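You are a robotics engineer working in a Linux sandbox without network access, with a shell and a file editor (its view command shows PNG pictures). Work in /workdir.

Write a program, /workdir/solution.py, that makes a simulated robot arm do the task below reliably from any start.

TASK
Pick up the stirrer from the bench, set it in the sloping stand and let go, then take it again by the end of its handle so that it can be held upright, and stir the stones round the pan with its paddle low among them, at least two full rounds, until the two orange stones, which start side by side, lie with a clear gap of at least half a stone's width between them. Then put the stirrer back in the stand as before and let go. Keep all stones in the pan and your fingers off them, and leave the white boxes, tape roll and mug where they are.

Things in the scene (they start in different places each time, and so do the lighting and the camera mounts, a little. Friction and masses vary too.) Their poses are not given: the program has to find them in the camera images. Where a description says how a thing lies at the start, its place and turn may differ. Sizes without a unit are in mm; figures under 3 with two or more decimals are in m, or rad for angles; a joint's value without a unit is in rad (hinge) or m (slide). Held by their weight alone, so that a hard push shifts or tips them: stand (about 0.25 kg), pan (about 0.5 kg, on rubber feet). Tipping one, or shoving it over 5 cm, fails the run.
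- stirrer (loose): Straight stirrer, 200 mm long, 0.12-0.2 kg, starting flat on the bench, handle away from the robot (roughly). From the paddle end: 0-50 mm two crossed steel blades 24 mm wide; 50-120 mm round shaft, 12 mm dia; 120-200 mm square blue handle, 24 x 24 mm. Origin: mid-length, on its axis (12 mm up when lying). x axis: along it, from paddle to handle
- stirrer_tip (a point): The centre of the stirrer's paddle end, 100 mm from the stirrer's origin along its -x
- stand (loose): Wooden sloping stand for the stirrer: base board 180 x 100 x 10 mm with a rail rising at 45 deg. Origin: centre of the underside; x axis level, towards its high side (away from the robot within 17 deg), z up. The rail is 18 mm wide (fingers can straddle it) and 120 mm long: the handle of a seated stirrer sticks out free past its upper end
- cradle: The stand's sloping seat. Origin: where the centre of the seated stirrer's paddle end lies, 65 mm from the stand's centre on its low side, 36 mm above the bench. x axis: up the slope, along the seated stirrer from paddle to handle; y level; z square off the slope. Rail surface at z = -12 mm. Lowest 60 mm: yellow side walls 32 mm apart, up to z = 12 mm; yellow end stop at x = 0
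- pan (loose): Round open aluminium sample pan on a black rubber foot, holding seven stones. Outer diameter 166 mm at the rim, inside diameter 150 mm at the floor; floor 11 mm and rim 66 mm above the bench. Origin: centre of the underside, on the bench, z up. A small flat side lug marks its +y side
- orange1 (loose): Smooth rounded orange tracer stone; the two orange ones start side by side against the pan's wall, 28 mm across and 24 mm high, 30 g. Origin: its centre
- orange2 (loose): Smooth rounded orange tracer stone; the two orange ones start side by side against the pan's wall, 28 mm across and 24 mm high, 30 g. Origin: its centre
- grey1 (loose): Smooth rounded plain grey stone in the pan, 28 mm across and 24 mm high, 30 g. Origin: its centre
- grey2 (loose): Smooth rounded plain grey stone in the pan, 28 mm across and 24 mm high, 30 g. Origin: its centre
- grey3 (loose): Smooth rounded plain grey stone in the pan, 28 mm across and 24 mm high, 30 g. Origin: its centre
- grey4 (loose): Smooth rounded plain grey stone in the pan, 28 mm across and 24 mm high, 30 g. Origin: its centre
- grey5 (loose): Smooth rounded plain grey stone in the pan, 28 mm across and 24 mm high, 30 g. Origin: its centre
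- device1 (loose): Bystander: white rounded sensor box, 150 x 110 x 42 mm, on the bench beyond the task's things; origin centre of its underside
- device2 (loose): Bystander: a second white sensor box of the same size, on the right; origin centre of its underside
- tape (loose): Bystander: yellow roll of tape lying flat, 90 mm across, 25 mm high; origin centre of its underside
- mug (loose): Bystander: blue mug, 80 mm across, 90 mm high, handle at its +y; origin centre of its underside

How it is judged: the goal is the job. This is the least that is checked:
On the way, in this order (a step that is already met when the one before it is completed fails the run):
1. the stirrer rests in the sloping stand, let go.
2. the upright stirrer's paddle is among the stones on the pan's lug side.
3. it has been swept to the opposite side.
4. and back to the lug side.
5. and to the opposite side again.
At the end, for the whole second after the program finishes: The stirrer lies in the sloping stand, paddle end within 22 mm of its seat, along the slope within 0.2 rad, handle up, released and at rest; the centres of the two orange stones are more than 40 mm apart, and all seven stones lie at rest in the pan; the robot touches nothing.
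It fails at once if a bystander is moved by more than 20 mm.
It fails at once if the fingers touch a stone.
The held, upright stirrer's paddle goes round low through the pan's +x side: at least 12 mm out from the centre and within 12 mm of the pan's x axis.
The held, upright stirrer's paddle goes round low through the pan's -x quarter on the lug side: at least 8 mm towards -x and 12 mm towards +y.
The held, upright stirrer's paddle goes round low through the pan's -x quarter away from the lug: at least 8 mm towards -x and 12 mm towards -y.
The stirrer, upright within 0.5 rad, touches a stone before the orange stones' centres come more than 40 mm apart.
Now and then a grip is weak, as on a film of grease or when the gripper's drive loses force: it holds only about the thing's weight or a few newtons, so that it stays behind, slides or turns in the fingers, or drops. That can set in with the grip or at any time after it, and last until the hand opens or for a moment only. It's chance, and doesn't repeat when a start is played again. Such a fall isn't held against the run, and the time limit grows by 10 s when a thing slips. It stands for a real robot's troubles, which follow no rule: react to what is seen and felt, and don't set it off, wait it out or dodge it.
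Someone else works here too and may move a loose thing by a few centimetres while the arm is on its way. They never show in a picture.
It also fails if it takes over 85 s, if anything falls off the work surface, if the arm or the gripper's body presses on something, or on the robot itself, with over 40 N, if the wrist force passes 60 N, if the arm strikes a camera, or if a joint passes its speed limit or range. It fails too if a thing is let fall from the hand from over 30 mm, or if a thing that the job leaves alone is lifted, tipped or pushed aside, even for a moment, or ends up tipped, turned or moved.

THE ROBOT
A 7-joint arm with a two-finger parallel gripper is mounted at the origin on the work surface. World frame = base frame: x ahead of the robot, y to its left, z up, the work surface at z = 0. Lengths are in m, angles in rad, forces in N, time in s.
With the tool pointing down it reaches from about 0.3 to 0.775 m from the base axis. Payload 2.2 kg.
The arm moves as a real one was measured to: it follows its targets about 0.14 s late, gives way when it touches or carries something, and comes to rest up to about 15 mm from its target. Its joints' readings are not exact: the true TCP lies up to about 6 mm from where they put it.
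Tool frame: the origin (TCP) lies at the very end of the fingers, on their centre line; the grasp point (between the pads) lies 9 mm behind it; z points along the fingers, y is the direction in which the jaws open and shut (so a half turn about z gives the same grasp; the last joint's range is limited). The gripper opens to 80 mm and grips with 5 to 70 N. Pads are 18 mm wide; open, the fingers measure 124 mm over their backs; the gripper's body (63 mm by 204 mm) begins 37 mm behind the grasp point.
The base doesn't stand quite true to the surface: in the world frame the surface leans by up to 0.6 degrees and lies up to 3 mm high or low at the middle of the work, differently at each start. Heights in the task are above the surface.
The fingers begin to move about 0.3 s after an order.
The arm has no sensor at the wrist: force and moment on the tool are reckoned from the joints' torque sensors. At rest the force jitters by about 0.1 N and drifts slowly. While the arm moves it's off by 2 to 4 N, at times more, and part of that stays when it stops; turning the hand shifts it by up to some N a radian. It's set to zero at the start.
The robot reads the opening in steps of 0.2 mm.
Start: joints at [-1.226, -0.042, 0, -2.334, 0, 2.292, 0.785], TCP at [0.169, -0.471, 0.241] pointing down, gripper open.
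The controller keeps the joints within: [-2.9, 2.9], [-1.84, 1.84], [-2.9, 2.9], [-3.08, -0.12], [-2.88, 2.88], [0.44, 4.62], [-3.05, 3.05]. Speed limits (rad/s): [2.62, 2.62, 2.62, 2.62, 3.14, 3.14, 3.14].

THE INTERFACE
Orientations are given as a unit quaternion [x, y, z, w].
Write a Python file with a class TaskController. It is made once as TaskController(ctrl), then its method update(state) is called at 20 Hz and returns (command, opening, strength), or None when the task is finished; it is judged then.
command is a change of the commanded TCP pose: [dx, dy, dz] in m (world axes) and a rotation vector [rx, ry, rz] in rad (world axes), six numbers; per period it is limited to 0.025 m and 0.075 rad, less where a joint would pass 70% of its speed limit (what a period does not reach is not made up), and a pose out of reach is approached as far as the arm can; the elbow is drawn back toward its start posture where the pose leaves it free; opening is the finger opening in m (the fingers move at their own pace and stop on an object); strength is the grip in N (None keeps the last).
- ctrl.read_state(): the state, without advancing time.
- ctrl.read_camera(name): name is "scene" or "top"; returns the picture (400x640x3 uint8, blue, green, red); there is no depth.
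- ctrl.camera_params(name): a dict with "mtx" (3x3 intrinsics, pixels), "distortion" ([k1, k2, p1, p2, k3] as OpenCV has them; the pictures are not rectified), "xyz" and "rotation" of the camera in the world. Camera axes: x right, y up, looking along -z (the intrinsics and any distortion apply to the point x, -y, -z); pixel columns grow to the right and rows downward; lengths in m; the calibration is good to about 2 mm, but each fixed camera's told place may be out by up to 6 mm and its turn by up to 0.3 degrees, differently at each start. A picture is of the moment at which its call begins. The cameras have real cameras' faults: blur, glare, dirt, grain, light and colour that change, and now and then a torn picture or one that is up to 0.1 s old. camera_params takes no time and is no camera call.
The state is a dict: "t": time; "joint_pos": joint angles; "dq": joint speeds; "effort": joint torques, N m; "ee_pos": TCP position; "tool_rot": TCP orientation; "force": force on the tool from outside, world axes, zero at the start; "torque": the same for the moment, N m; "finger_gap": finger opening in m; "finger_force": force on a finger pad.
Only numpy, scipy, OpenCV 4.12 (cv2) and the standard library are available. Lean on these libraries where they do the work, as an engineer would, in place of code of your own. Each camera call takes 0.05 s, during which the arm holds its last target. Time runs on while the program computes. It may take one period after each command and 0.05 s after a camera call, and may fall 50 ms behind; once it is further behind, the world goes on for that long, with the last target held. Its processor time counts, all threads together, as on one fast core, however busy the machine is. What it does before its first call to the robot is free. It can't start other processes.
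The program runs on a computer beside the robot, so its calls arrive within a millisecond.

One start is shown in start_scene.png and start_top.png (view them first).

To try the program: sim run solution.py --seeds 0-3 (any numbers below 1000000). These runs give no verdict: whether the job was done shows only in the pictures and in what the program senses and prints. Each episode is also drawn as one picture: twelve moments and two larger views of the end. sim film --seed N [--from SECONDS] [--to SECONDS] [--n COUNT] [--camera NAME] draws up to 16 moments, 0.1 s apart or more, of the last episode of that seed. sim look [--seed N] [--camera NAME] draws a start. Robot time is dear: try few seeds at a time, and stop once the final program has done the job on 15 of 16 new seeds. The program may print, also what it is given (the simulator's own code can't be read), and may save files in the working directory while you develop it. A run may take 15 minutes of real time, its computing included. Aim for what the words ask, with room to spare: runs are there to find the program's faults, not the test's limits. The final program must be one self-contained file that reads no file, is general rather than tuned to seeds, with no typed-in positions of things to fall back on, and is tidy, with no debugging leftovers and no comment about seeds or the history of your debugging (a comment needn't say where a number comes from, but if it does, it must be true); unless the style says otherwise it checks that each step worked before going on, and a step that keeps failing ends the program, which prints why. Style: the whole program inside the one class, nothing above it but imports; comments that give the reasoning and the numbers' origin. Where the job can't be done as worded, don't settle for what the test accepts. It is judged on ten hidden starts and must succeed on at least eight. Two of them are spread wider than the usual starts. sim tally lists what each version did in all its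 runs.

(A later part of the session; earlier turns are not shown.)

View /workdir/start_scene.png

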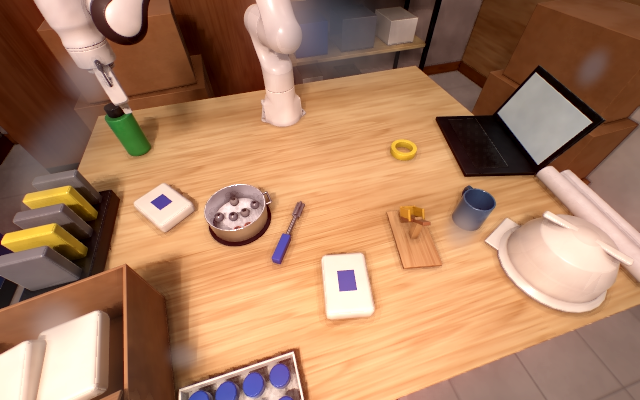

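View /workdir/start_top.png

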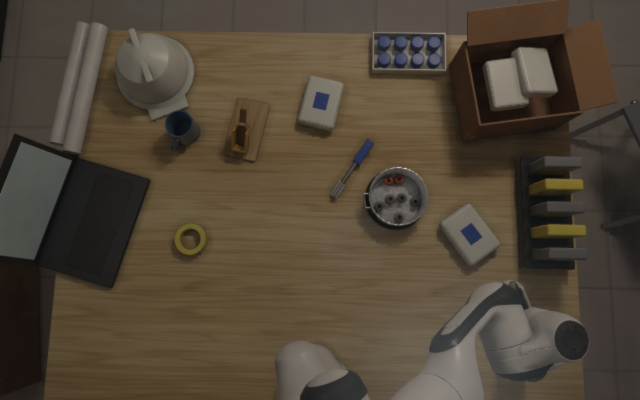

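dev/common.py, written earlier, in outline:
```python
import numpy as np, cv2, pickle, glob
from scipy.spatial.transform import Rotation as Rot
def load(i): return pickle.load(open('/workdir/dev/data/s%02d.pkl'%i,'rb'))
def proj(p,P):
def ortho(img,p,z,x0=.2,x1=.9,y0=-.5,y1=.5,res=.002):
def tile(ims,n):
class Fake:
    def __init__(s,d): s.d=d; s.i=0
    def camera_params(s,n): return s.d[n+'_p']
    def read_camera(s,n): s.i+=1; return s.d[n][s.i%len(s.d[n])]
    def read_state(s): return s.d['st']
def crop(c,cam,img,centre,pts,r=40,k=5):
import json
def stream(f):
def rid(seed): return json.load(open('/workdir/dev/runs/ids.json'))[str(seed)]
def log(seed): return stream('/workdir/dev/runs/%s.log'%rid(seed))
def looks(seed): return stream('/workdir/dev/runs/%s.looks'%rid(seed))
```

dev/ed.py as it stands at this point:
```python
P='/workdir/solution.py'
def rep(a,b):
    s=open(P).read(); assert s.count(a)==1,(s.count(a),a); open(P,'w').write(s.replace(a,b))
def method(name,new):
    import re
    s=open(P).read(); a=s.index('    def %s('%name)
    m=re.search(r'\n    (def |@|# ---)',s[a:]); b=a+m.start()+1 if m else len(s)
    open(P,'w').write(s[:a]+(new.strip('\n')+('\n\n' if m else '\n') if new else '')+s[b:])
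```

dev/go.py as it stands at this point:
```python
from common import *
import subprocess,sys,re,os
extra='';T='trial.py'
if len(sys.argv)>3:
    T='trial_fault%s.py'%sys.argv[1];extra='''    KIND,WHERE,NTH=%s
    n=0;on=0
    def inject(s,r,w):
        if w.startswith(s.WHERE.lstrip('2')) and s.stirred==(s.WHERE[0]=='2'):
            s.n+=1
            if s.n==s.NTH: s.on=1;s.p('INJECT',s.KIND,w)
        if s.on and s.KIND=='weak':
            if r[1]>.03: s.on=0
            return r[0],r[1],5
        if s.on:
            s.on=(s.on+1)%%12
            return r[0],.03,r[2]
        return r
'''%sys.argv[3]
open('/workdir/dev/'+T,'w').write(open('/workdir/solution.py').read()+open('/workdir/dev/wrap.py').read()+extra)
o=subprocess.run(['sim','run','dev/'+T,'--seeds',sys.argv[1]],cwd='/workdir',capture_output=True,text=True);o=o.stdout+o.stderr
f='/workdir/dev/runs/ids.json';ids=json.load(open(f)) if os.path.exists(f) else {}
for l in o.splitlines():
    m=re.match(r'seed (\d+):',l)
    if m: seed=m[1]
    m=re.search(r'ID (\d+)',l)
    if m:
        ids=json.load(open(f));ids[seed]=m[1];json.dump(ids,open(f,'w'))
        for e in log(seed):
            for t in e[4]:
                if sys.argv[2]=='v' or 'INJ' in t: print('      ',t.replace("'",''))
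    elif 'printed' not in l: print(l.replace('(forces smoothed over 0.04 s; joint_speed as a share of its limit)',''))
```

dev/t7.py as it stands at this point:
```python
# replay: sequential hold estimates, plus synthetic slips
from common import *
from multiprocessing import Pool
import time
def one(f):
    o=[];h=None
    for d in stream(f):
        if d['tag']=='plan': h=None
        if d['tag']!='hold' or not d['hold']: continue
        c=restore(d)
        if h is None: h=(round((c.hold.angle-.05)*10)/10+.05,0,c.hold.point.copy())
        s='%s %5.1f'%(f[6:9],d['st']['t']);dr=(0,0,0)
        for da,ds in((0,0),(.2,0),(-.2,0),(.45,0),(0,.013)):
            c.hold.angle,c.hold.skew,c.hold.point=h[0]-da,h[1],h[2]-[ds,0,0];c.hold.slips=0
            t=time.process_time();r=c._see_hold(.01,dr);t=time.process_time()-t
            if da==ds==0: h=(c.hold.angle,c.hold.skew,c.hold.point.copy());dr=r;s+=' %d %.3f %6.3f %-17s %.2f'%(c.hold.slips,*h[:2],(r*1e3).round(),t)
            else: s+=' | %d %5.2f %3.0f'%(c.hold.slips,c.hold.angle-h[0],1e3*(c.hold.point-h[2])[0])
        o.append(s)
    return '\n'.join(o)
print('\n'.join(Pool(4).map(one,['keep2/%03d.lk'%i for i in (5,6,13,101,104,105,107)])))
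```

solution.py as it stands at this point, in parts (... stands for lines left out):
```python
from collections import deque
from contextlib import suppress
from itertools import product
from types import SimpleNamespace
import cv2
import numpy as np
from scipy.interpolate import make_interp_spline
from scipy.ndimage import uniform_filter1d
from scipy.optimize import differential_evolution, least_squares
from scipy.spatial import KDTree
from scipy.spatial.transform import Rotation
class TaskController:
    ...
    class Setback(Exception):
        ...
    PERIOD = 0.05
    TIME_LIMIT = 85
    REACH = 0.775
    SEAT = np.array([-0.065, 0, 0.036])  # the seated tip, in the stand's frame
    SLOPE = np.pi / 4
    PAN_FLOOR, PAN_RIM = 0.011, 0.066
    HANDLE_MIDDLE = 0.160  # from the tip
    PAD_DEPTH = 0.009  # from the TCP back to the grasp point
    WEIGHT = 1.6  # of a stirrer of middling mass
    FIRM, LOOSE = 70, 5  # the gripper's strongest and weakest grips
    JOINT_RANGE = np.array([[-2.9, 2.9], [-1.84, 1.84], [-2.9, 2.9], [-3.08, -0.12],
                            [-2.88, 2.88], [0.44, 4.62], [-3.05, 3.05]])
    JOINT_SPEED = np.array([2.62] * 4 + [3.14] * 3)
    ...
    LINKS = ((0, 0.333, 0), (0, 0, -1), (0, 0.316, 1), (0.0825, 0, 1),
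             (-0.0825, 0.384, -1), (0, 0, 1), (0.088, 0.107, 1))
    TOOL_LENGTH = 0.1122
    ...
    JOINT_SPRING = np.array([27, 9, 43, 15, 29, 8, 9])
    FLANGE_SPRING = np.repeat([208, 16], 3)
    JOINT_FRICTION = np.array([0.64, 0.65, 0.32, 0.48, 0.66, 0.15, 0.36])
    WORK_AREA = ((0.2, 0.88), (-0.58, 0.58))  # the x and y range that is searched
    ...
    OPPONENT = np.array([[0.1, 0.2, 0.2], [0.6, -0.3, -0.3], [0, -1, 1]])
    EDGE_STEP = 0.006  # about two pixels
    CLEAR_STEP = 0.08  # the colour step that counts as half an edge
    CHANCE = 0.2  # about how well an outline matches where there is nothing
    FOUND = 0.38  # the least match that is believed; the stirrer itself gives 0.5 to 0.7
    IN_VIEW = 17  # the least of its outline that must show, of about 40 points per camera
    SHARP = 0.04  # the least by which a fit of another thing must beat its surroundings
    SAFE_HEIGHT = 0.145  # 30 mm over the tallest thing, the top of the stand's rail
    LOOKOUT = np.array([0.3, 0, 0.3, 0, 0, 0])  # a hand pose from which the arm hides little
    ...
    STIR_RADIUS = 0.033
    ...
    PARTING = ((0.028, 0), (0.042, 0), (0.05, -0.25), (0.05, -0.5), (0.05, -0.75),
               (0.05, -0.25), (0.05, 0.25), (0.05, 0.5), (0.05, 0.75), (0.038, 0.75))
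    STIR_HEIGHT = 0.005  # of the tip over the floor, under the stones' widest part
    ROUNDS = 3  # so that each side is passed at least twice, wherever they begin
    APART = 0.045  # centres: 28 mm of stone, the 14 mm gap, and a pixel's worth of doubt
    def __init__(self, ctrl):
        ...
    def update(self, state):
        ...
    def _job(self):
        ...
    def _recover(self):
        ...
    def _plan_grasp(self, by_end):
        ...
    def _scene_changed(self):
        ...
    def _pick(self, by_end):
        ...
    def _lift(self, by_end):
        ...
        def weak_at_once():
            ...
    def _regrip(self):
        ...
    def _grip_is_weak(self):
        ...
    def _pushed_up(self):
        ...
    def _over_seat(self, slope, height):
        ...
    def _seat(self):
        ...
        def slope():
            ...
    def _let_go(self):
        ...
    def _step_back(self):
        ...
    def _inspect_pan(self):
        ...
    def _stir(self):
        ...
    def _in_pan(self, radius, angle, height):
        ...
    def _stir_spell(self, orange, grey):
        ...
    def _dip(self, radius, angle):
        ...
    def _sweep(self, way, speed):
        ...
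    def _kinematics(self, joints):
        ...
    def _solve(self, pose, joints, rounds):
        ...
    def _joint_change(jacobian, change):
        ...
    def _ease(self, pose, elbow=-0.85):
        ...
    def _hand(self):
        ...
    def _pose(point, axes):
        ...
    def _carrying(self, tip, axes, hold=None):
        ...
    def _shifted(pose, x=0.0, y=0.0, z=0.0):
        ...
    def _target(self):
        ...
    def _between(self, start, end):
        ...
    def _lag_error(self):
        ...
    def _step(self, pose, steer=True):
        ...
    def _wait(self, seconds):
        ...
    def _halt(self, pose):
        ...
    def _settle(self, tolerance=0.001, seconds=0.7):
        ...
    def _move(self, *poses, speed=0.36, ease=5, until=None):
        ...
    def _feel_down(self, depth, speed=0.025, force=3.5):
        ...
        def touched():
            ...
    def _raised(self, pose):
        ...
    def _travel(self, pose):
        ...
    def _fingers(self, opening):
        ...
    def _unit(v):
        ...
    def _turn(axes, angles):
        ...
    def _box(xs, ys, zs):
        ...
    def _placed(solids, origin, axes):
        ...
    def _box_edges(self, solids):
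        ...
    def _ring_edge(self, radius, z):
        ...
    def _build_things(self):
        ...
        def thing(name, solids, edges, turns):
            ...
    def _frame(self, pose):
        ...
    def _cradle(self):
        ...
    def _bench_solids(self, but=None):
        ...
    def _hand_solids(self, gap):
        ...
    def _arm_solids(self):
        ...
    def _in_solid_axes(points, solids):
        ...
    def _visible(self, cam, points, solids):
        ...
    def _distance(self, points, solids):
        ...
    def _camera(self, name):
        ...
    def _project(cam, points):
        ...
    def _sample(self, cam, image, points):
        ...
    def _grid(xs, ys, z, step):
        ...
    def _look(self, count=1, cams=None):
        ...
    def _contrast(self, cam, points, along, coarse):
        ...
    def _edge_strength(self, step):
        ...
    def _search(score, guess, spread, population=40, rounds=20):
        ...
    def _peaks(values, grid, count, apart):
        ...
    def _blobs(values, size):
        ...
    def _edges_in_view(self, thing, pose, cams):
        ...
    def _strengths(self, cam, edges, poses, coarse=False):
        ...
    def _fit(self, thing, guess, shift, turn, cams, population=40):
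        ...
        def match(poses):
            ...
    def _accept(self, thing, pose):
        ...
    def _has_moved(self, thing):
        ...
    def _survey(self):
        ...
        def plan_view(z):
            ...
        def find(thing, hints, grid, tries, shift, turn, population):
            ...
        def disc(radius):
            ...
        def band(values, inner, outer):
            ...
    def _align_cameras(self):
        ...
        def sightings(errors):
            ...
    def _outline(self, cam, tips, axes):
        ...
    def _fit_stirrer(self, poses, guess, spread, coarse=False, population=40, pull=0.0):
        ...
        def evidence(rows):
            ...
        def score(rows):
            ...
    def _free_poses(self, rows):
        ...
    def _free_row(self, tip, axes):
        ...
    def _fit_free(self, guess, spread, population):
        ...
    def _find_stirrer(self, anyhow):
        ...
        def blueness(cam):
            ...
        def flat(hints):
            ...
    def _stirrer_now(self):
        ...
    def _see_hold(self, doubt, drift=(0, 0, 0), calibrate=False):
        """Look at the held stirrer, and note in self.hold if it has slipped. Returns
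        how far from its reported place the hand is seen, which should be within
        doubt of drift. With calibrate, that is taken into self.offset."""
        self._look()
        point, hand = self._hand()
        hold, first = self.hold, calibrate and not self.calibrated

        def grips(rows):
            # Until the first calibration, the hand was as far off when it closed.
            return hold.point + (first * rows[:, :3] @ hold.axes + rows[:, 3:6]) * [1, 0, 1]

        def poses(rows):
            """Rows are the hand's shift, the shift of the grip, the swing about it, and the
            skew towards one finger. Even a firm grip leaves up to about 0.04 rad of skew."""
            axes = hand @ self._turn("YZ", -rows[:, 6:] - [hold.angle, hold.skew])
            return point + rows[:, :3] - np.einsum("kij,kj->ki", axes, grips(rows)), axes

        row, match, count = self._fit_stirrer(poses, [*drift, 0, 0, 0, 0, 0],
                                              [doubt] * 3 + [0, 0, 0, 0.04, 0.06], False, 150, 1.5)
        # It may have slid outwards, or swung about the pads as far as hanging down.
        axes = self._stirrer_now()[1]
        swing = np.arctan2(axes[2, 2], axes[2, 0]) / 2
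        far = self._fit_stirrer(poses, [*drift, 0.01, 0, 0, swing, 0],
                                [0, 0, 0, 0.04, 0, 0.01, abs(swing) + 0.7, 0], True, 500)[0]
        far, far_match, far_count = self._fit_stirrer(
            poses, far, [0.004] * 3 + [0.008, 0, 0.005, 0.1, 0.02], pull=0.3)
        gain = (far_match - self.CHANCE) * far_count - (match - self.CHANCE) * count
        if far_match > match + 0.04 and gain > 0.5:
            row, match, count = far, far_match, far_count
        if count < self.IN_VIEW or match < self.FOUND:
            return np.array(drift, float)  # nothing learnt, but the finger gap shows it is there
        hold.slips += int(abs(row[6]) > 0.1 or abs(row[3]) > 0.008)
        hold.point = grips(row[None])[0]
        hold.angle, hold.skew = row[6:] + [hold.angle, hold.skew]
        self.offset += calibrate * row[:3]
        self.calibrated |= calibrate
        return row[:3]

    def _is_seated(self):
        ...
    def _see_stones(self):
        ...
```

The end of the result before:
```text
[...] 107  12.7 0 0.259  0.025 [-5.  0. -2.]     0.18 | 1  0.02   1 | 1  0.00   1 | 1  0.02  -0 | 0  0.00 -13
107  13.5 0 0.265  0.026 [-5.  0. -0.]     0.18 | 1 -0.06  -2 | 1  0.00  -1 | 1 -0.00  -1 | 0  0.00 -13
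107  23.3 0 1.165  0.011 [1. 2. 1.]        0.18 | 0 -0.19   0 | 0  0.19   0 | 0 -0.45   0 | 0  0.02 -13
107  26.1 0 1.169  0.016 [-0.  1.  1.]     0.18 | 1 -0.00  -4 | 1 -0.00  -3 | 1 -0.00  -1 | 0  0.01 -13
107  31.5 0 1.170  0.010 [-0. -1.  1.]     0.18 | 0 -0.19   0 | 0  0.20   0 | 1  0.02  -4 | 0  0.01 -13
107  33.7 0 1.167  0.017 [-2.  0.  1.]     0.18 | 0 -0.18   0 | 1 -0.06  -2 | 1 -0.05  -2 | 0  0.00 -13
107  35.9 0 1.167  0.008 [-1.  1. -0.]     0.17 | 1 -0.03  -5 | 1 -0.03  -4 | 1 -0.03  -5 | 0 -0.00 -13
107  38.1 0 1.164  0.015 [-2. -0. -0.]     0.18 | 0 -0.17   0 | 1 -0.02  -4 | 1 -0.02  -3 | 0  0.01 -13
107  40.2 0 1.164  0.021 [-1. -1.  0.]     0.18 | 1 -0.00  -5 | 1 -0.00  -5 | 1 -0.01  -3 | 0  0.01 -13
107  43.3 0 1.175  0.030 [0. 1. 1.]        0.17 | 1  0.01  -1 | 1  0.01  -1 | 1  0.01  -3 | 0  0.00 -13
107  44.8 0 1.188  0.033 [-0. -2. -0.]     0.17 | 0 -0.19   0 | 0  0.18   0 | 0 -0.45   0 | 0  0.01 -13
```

```bash
cd /workdir/dev; export OMP_NUM_THREADS=1; cat > t8.py <<'E'
from common import *
from multiprocessing import Pool
def one(f):
    o=[];h=None
    for d in stream(f):
        if d['tag']=='plan': h=None
        if d['tag']!='hold' or not d['hold']: continue
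        c=restore(d);F=[];g=c._fit_stirrer
        def w(*a,**k):
            r=g(*a,**k);F.append(r);return r
        c._fit_stirrer=w
        if h is None: h=(round((c.hold.angle-.05)*10)/10+.05,0,c.hold.point.copy())
        dr=(0,0,0);st=np.linalg.norm((c._stirrer_now()[0]-c._cradle()[0])[:2])<.06
        for da in(0,.2,-.2,.35):
            c.hold.angle,c.hold.skew,c.hold.point=h[0]-da,h[1],h[2].copy();c.hold.slips=0
            r=c._see_hold(.01,dr);n,fa=F[-3],F[-1]
            if da==0: h=(h[0]+n[0][6]*(n[2]>17),h[1]+n[0][7]*(n[2]>17),h[2]);dr=n[0][:3]
            o.append((int(f[6:9]),d['st']['t'],st,da,fa[1]-n[1],(fa[1]-.2)*fa[2]-(n[1]-.2)*n[2],fa[0][6],fa[0][3]*1e3,fa[2],fa[1]))
    return o
A=np.array(sum(Pool(4).map(one,['keep2/%03d.lk'%i for i in (0,1,5,6,11,12,13,14,101,104,105,107)]),[]));np.save('slip.npy',A)
ok=(A[:,8]>17)&(A[:,9]>.38);big=(abs(A[:,6])>.1)|(abs(A[:,7])>8)
print(A[(A[:,3]==0)&ok&big&(A[:,4]>-.015)])
for m,g in((.04,.5),(.03,.5),(.02,.5),(.02,1),(.01,1),(0,1),(0,1.5)):
    hit=ok&(A[:,4]>m)&(A[:,5]>g)
    print(m,g,'false',(hit&big&(A[:,3]==0)).sum(),'/',(A[:,3]==0).sum(),[(round((hit&(abs(A[:,6]-da)<.08))[(A[:,3]==da)&(A[:,2]==s)].mean(),2)) for s in(1,0) for da in(.2,-.2,.35)])
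E
python3 t8.py | sed 's/np.float64//g'
```

```text
[[ 5.    22.608  1.     0.     0.     0.209  0.035  8.385 26.494  0.67 ]
 [ 5.    35.375  0.     0.    -0.012  1.173  0.024 -9.363 42.256  0.663]
 [11.    54.55   1.     0.     0.006  0.97  -0.002  8.647 33.087  0.687]
 [13.    34.217  0.     0.     0.013 -0.316  0.034 -9.57  32.288  0.613]
 [14.    12.833  1.     0.     0.008  2.027  0.028 -9.169 46.317  0.704]
 [14.    26.517  0.     0.     0.005  0.457 -0.011  8.701 35.992  0.658]
 [14.    36.133  0.     0.     0.017  0.65  -0.047  8.542 34.024  0.661]]
0.04 0.5 false 0 / 154 [(0.73), (0.85), (0.88), (0.58), (0.84), (0.85)]
0.03 0.5 false 0 / 154 [(0.73), (0.85), (0.88), (0.72), (0.85), (0.87)]
0.02 0.5 false 0 / 154 [(0.75), (0.85), (0.88), (0.76), (0.86), (0.9)]
0.02 1 false 0 / 154 [(0.75), (0.83), (0.88), (0.75), (0.84), (0.9)]
0.01 1 false 0 / 154 [(0.83), (0.83), (0.89), (0.76), (0.85), (0.9)]
0 1 false 1 / 154 [(0.85), (0.83), (0.89), (0.78), (0.85), (0.9)]
0 1.5 false 1 / 154 [(0.84), (0.83), (0.89), (0.77), (0.84), (0.9)]
```

```bash
cd /workdir/dev; export OMP_NUM_THREADS=1; python3 - <<'E'
from ed import *
rep('''        if far_match > match + 0.04 and gain > 0.5:
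''','''        if far_match > match + 0.025 / (1 + hold.misses) and gain > 0.5:  # a miss hints at a slip
''')
rep('''skew towards one finger. Even a firm grip leaves up to about 0.04 rad of skew."""''','''skew towards one finger, which the pictures show at up to 0.06 rad in a firm grip."""''')
rep('''[doubt] * 3 + [0, 0, 0, 0.04, 0.06], False, 150, 1.5)''','''[doubt] * 3 + [0, 0, 0, 0.04, 0.06],
                                              population=150, pull=1.5)''')
E
python3 go.py 104-105 v > o1.txt; python3 go.py 101 v >> o1.txt; grep -v -E "^ +(2[5-9]|3[0-8])\.[0-9] hold" o1.txt | cut -c1-160
```

```text
seed 104: ran (54.36 s, 4.46 s of it while the program computed)
  peaks : {'wrist_N': 5.64, 'joint_speed': 0.52}
       0.3 seated False [-45.   79.4  11.1] [0.076 0.783 0.185] [0.73/84, 0.69/84, 0.32/83, 0.24/44]
       0.3 grasp [ 0.612 -0.05   0.012  0.075  0.     0.25 ] 0.168 ang 0.25 0.06 cost 0.6 [0.73/84, 0.69/84, 0.32/83, 0.24/44]
       7.0 felt 0.0118 None
       9.4 hold drift [0. 0. 0.] slips 0 pt [168.5   0.   -0.8] ang 0.250 0.000 fits [0.69/12, 0.35/68, 0.68/12] off [ 0.   0.  -0.8]
       10.9 hold drift [-1.1  1.4  0.5] slips 0 pt [168.5   0.   -0.8] ang 0.256 -0.007 fits [0.67/19, 0.44/64, 0.66/19] off [ 0.   0.  -0.8]
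       12.3 hold drift [-1.2  2.  -2.7] slips 0 pt [167.4   0.   -3.5] ang 0.254 0.008 fits [0.71/17, 0.46/64, 0.70/17] off [-1.2  2.  -3.6]
       13.9 felt 0.1729 [ 0.477 -0.147  0.056]
       15.2 hold drift [-0.3 -0.7 -0.4] slips 0 pt [167.4   0.   -3.5] ang 0.259 0.004 fits [0.68/17, 0.44/63, 0.68/18] off [-1.2  2.  -3.6]
       15.4 hold drift [-0.2  0.3 -0.5] slips 0 pt [167.4   0.   -3.5] ang 0.261 0.009 fits [0.68/17, 0.44/63, 0.68/18] off [-1.2  2.  -3.6]
       16.6 hold drift [-0.3  0.3  0.2] slips 0 pt [167.4   0.   -3.5] ang 0.258 0.017 fits [0.70/17, 0.46/64, 0.70/18] off [-1.6  2.3 -3.4]
       18.9 felt 0.1498 [ 0.477 -0.144  0.033]
       20.5 seated True [-1.3 -9.3  0.9] [0.096 0.049 0.039] [0.67/35]
       20.5 seated True [-1.3 -9.3  0.9] [0.096 0.049 0.039] [0.67/35]
       20.5 grasp [ 0.606 -0.164  0.158 -0.064  0.     0.412] 0.182 ang 1.15 0.06 cost 0.0 [0.67/35]
       25.8 orange ([[34.0, -44.0], [50.0, -24.0]], 26)
       30.3 felt 0.1899 [0.481 0.146 0.008]
       33.5 MOVED pan [ 1. -4.  0.]
       40.0 hold drift [-1.  -7.4  2.8] slips 0 pt [182.2   0.   -0.9] ang 1.181 0.005 fits [0.68/39, 0.59/64, 0.62/50] off [-1.6  2.3 -3.4]
       42.1 hold drift [-0.4 -6.4  2.7] slips 0 pt [182.2   0.   -0.9] ang 1.182 0.020 fits [0.68/36, 0.57/64, 0.66/42] off [-1.6  2.3 -3.4]
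       44.7 orange ([[38.0, -52.0], [62.0, 10.0]], 66)
       44.8 hold drift [-2.3 -0.5 -0.6] slips 0 pt [182.2   0.   -0.9] ang 1.177 0.020 fits [0.70/35, 0.49/65, 0.70/36] off [-1.6  2.3 -3.4]
       46.0 hold drift [-1.7 -1.1  0.3] slips 0 pt [182.2   0.   -0.9] ang 1.173 0.018 fits [0.70/34, 0.48/65, 0.54/37] off [-3.3  1.2 -3.1]
       48.9 felt 0.2165 [ 0.486 -0.148  0.034]
       52.8 MOVED stand [ 4.  -1.   1.3]
       52.8 seated True [ 0.2  0.3 -0.4] [-0.051  0.038 -0.016] [0.63/38]
       52.8 seated True [ 0.2  0.3 -0.4] [-0.051  0.038 -0.016] [0.63/38]
       52.8 orange ([[38.0, -52.0], [60.0, 10.0]], 66)
       52.8 END
       53.1 orange ([[38.0, -52.0], [60.0, 10.0]], 66)
    14.1 s: the paddle did not come down in the cradle; trying again.
    Done: the orange stones' centres are 66 mm apart.
    END 53.1 orange ([[38.0, -52.0], [60.0, 10.0]], 66) | moved [4, 4, 0, 0, 0] | 52.8 seated True [ 0.2  0.3 -0.4] [-0.051  0.038 -0.016] ['0.63/38']
seed 105: ran (53.27 s, 3.92 s of it while the program computed)
  peaks : {'wrist_N': 7.26, 'joint_speed': 0.59}; upsets: ['stirrer was moved 29 mm at 2.9 s']
       0.3 seated False [-74.3 297.6  40.3] [-0.224  0.764 -0.54 ] [0.65/85, 0.60/85, 0.23/84, 0.13/42]
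       0.3 grasp [ 0.57  -0.087  0.012 -0.558  0.     0.25 ] 0.136 ang 0.25 0.06 cost 0.0 [0.65/85, 0.60/85, 0.23/84, 0.13/42]
       3.6 grasp [ 0.59  -0.067  0.012 -0.558  0.     0.25 ] 0.136 ang 0.25 0.06 cost 0.0 [-0.12/37, 0.42/85, 0.66/38]
       6.7 felt 0.0155 None
       9.2 hold drift [-0.1  0.9  3.8] slips 0 pt [135.2   0.   -0.7] ang 0.249 0.002 fits [0.67/23, 0.45/70, 0.65/28] off [ 0.   0.  -4.6]
       11.4 hold drift [-0.5  1.7 -0.8] slips 0 pt [135.2   0.   -0.7] ang 0.261 -0.006 fits [0.53/29, 0.38/68, 0.53/29] off [ 0.   0.  -4.6]
       12.6 hold drift [-0.2  0.7 -1.5] slips 0 pt [134.7   0.   -2.2] ang 0.262 -0.009 fits [0.64/27, 0.46/68, 0.64/28] off [-0.2  0.7 -6.1]
       15.0 felt 0.1291 [ 0.541 -0.311  0.035]
       16.6 seated True [0.2 1.7 0.9] [-0.036  0.026 -0.001] [0.63/38]
       16.6 seated True [0.2 1.7 0.9] [-0.036  0.026 -0.001] [0.63/38]
       16.6 grasp [ 0.67  -0.308  0.162  0.01  -0.     0.191] 0.182 ang 0.95 0.06 cost 0.2 [0.63/38]
       22.1 hold drift [0. 0. 0.] slips 0 pt [181.8   0.   -0.4] ang 0.950 0.000 fits [0.38/28, 0.28/67, 0.23/33] off [-0.2  0.7 -6.1]
       22.1 orange ([[48.0, 26.0], [52.0, -2.0]], 28)
       27.6 felt 0.1903 [0.473 0.337 0.008]
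       35.6 MOVED pan [-6.  -9.5  0. ]
       37.9 MOVED pan [-1.4 -7.3  0. ]
       40.2 hold drift [ 3.6 -1.2  4.2] slips 0 pt [181.8   0.   -0.4] ang 0.949 0.039 fits [0.64/41, 0.51/68, 0.56/45] off [-0.2  0.7 -6.1]
       43.9 orange ([[8.0, 60.0], [60.0, 12.0]], 71)
       44.0 hold drift [-2.2  0.2  1.1] slips 0 pt [181.8   0.   -0.4] ang 0.958 0.023 fits [0.61/35, 0.49/68, 0.61/39] off [-0.2  0.7 -6.1]
       45.4 hold drift [-0.8  2.3  0.5] slips 0 pt [181.8   0.   -0.4] ang 0.958 0.011 fits [0.39/28, 0.31/66, 0.30/32] off [-1.   3.  -5.6]
       48.2 felt 0.2149 [ 0.548 -0.312  0.038]
       51.8 seated True [ 3.4 -5.  -3.7] [-0.051  0.008  0.018] [0.63/42]
       51.8 seated True [ 3.4 -5.  -3.7] [-0.051  0.008  0.018] [0.63/42]
       51.8 orange ([[8.0, 62.0], [60.0, 12.0]], 72)
       51.8 END
       52.0 orange ([[8.0, 60.0], [60.0, 12.0]], 71)
    Done: the orange stones' centres are 72 mm apart.
    END 52.0 orange ([[8.0, 60.0], [60.0, 12.0]], 71) | moved [0, 18, 0, 0, 0] | 51.8 seated True [ 3.4 -5.  -3.7] [-0.051  0.008  0.018] ['0.63/42']
seed 104 drawn, picture: /workdir/pics/film_58_104.png
seed 105 drawn, picture: /workdir/pics/film_58_105.png
2 run
seed 101: ran (50.43 s, 3.88 s of it while the program computed)
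  peaks : {'wrist_N': 5.05, 'joint_speed': 0.53}
       0.3 seated False [ -19.3 -217.3  -14.6] [0.01  0.785 0.024] [0.68/85, 0.64/85, 0.23/80, 0.18/47]
       0.3 grasp [ 0.573  0.061  0.017  0.085 -0.14   0.25 ] 0.136 ang 0.25 0.06 cost 0.8 [0.68/85, 0.64/85, 0.23/80, 0.18/47]
       7.0 felt 0.0163 None
       9.4 hold drift [-1.9 -1.5  0.6] slips 0 pt [136.2   0.    4.2] ang 0.256 -0.002 fits [0.64/29, 0.46/75, 0.64/29] off [ 0.   0.  -0.4]
       11.1 hold drift [-1.2 -0.9 -0.8] slips 0 pt [136.2   0.    4.2] ang 0.263 0.001 fits [0.65/44, 0.52/75, 0.64/45] off [ 0.   0.  -0.4]
       12.3 hold drift [-0.2 -2.2 -1. ] slips 0 pt [135.8   0.    2.8] ang 0.267 0.001 fits [0.66/43, 0.52/75, 0.65/42] off [-0.2 -2.2 -1.4]
       14.6 felt 0.133 [0.43  0.267 0.034]
       16.2 seated True [-0.7  1.7 -0.7] [-0.03   0.029 -0.007] [0.69/42]
       16.2 seated True [-0.7  1.7 -0.7] [-0.03   0.029 -0.007] [0.69/42]
       16.2 grasp [0.559 0.275 0.16  0.05  0.    0.393] 0.182 ang 1.15 0.06 cost 0.0 [0.69/42]
       21.5 hold drift [-0.   0.   0.7] slips 0 pt [181.7   0.   -0.4] ang 1.154 -0.021 fits [0.63/30, 0.44/70, 0.62/32] off [-0.2 -2.2 -1.4]
       21.5 orange ([[26.0, -48.0], [44.0, -30.0]], 25)
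       24.2 hold drift [-0.9  5.7 -0.5] slips 0 pt [181.7   0.   -0.4] ang 1.159 -0.001 fits [0.60/33, 0.42/65, 0.59/34] off [-0.2 -2.2 -1.4]
       26.3 felt 0.1924 [ 0.573 -0.163  0.011]
       29.6 MOVED pan [-0.5 -4.   0. ]
       41.1 orange ([[12.0, -62.0], [62.0, -2.0]], 78)
       41.2 hold drift [ 0.1  0.3 -0.2] slips 0 pt [181.7   0.   -0.4] ang 1.129 -0.004 fits [0.64/37, 0.51/69, 0.65/38] off [-0.2 -2.2 -1.4]
       42.5 hold drift [0.2 0.6 0. ] slips 0 pt [181.7   0.   -0.4] ang 1.135 -0.014 fits [0.65/36, 0.47/69, 0.64/36] off [ 0.1 -1.7 -1.4]
       45.0 felt 0.2173 [0.438 0.268 0.035]
       48.9 MOVED stand [4.  0.2 1.2]
       48.9 seated True [-1.1  2.6 -1.9] [-0.033  0.002 -0.025] [0.69/43]
       48.9 seated True [-1.1  2.6 -1.9] [-0.033  0.002 -0.025] [0.69/43]
       48.9 orange ([[12.0, -62.0], [62.0, -2.0]], 78)
       48.9 END
       49.1 orange ([[12.0, -62.0], [62.0, -2.0]], 78)
    Done: the orange stones' centres are 78 mm apart.
    END 49.1 orange ([[12.0, -62.0], [62.0, -2.0]], 78) | moved [4, 4, 0, 0, 0] | 48.9 seated True [-1.1  2.6 -1.9] [-0.033  0.002 -0.025] ['0.69/43']
seed 101 drawn, picture: /workdir/pics/film_59_101.png
1 run
```

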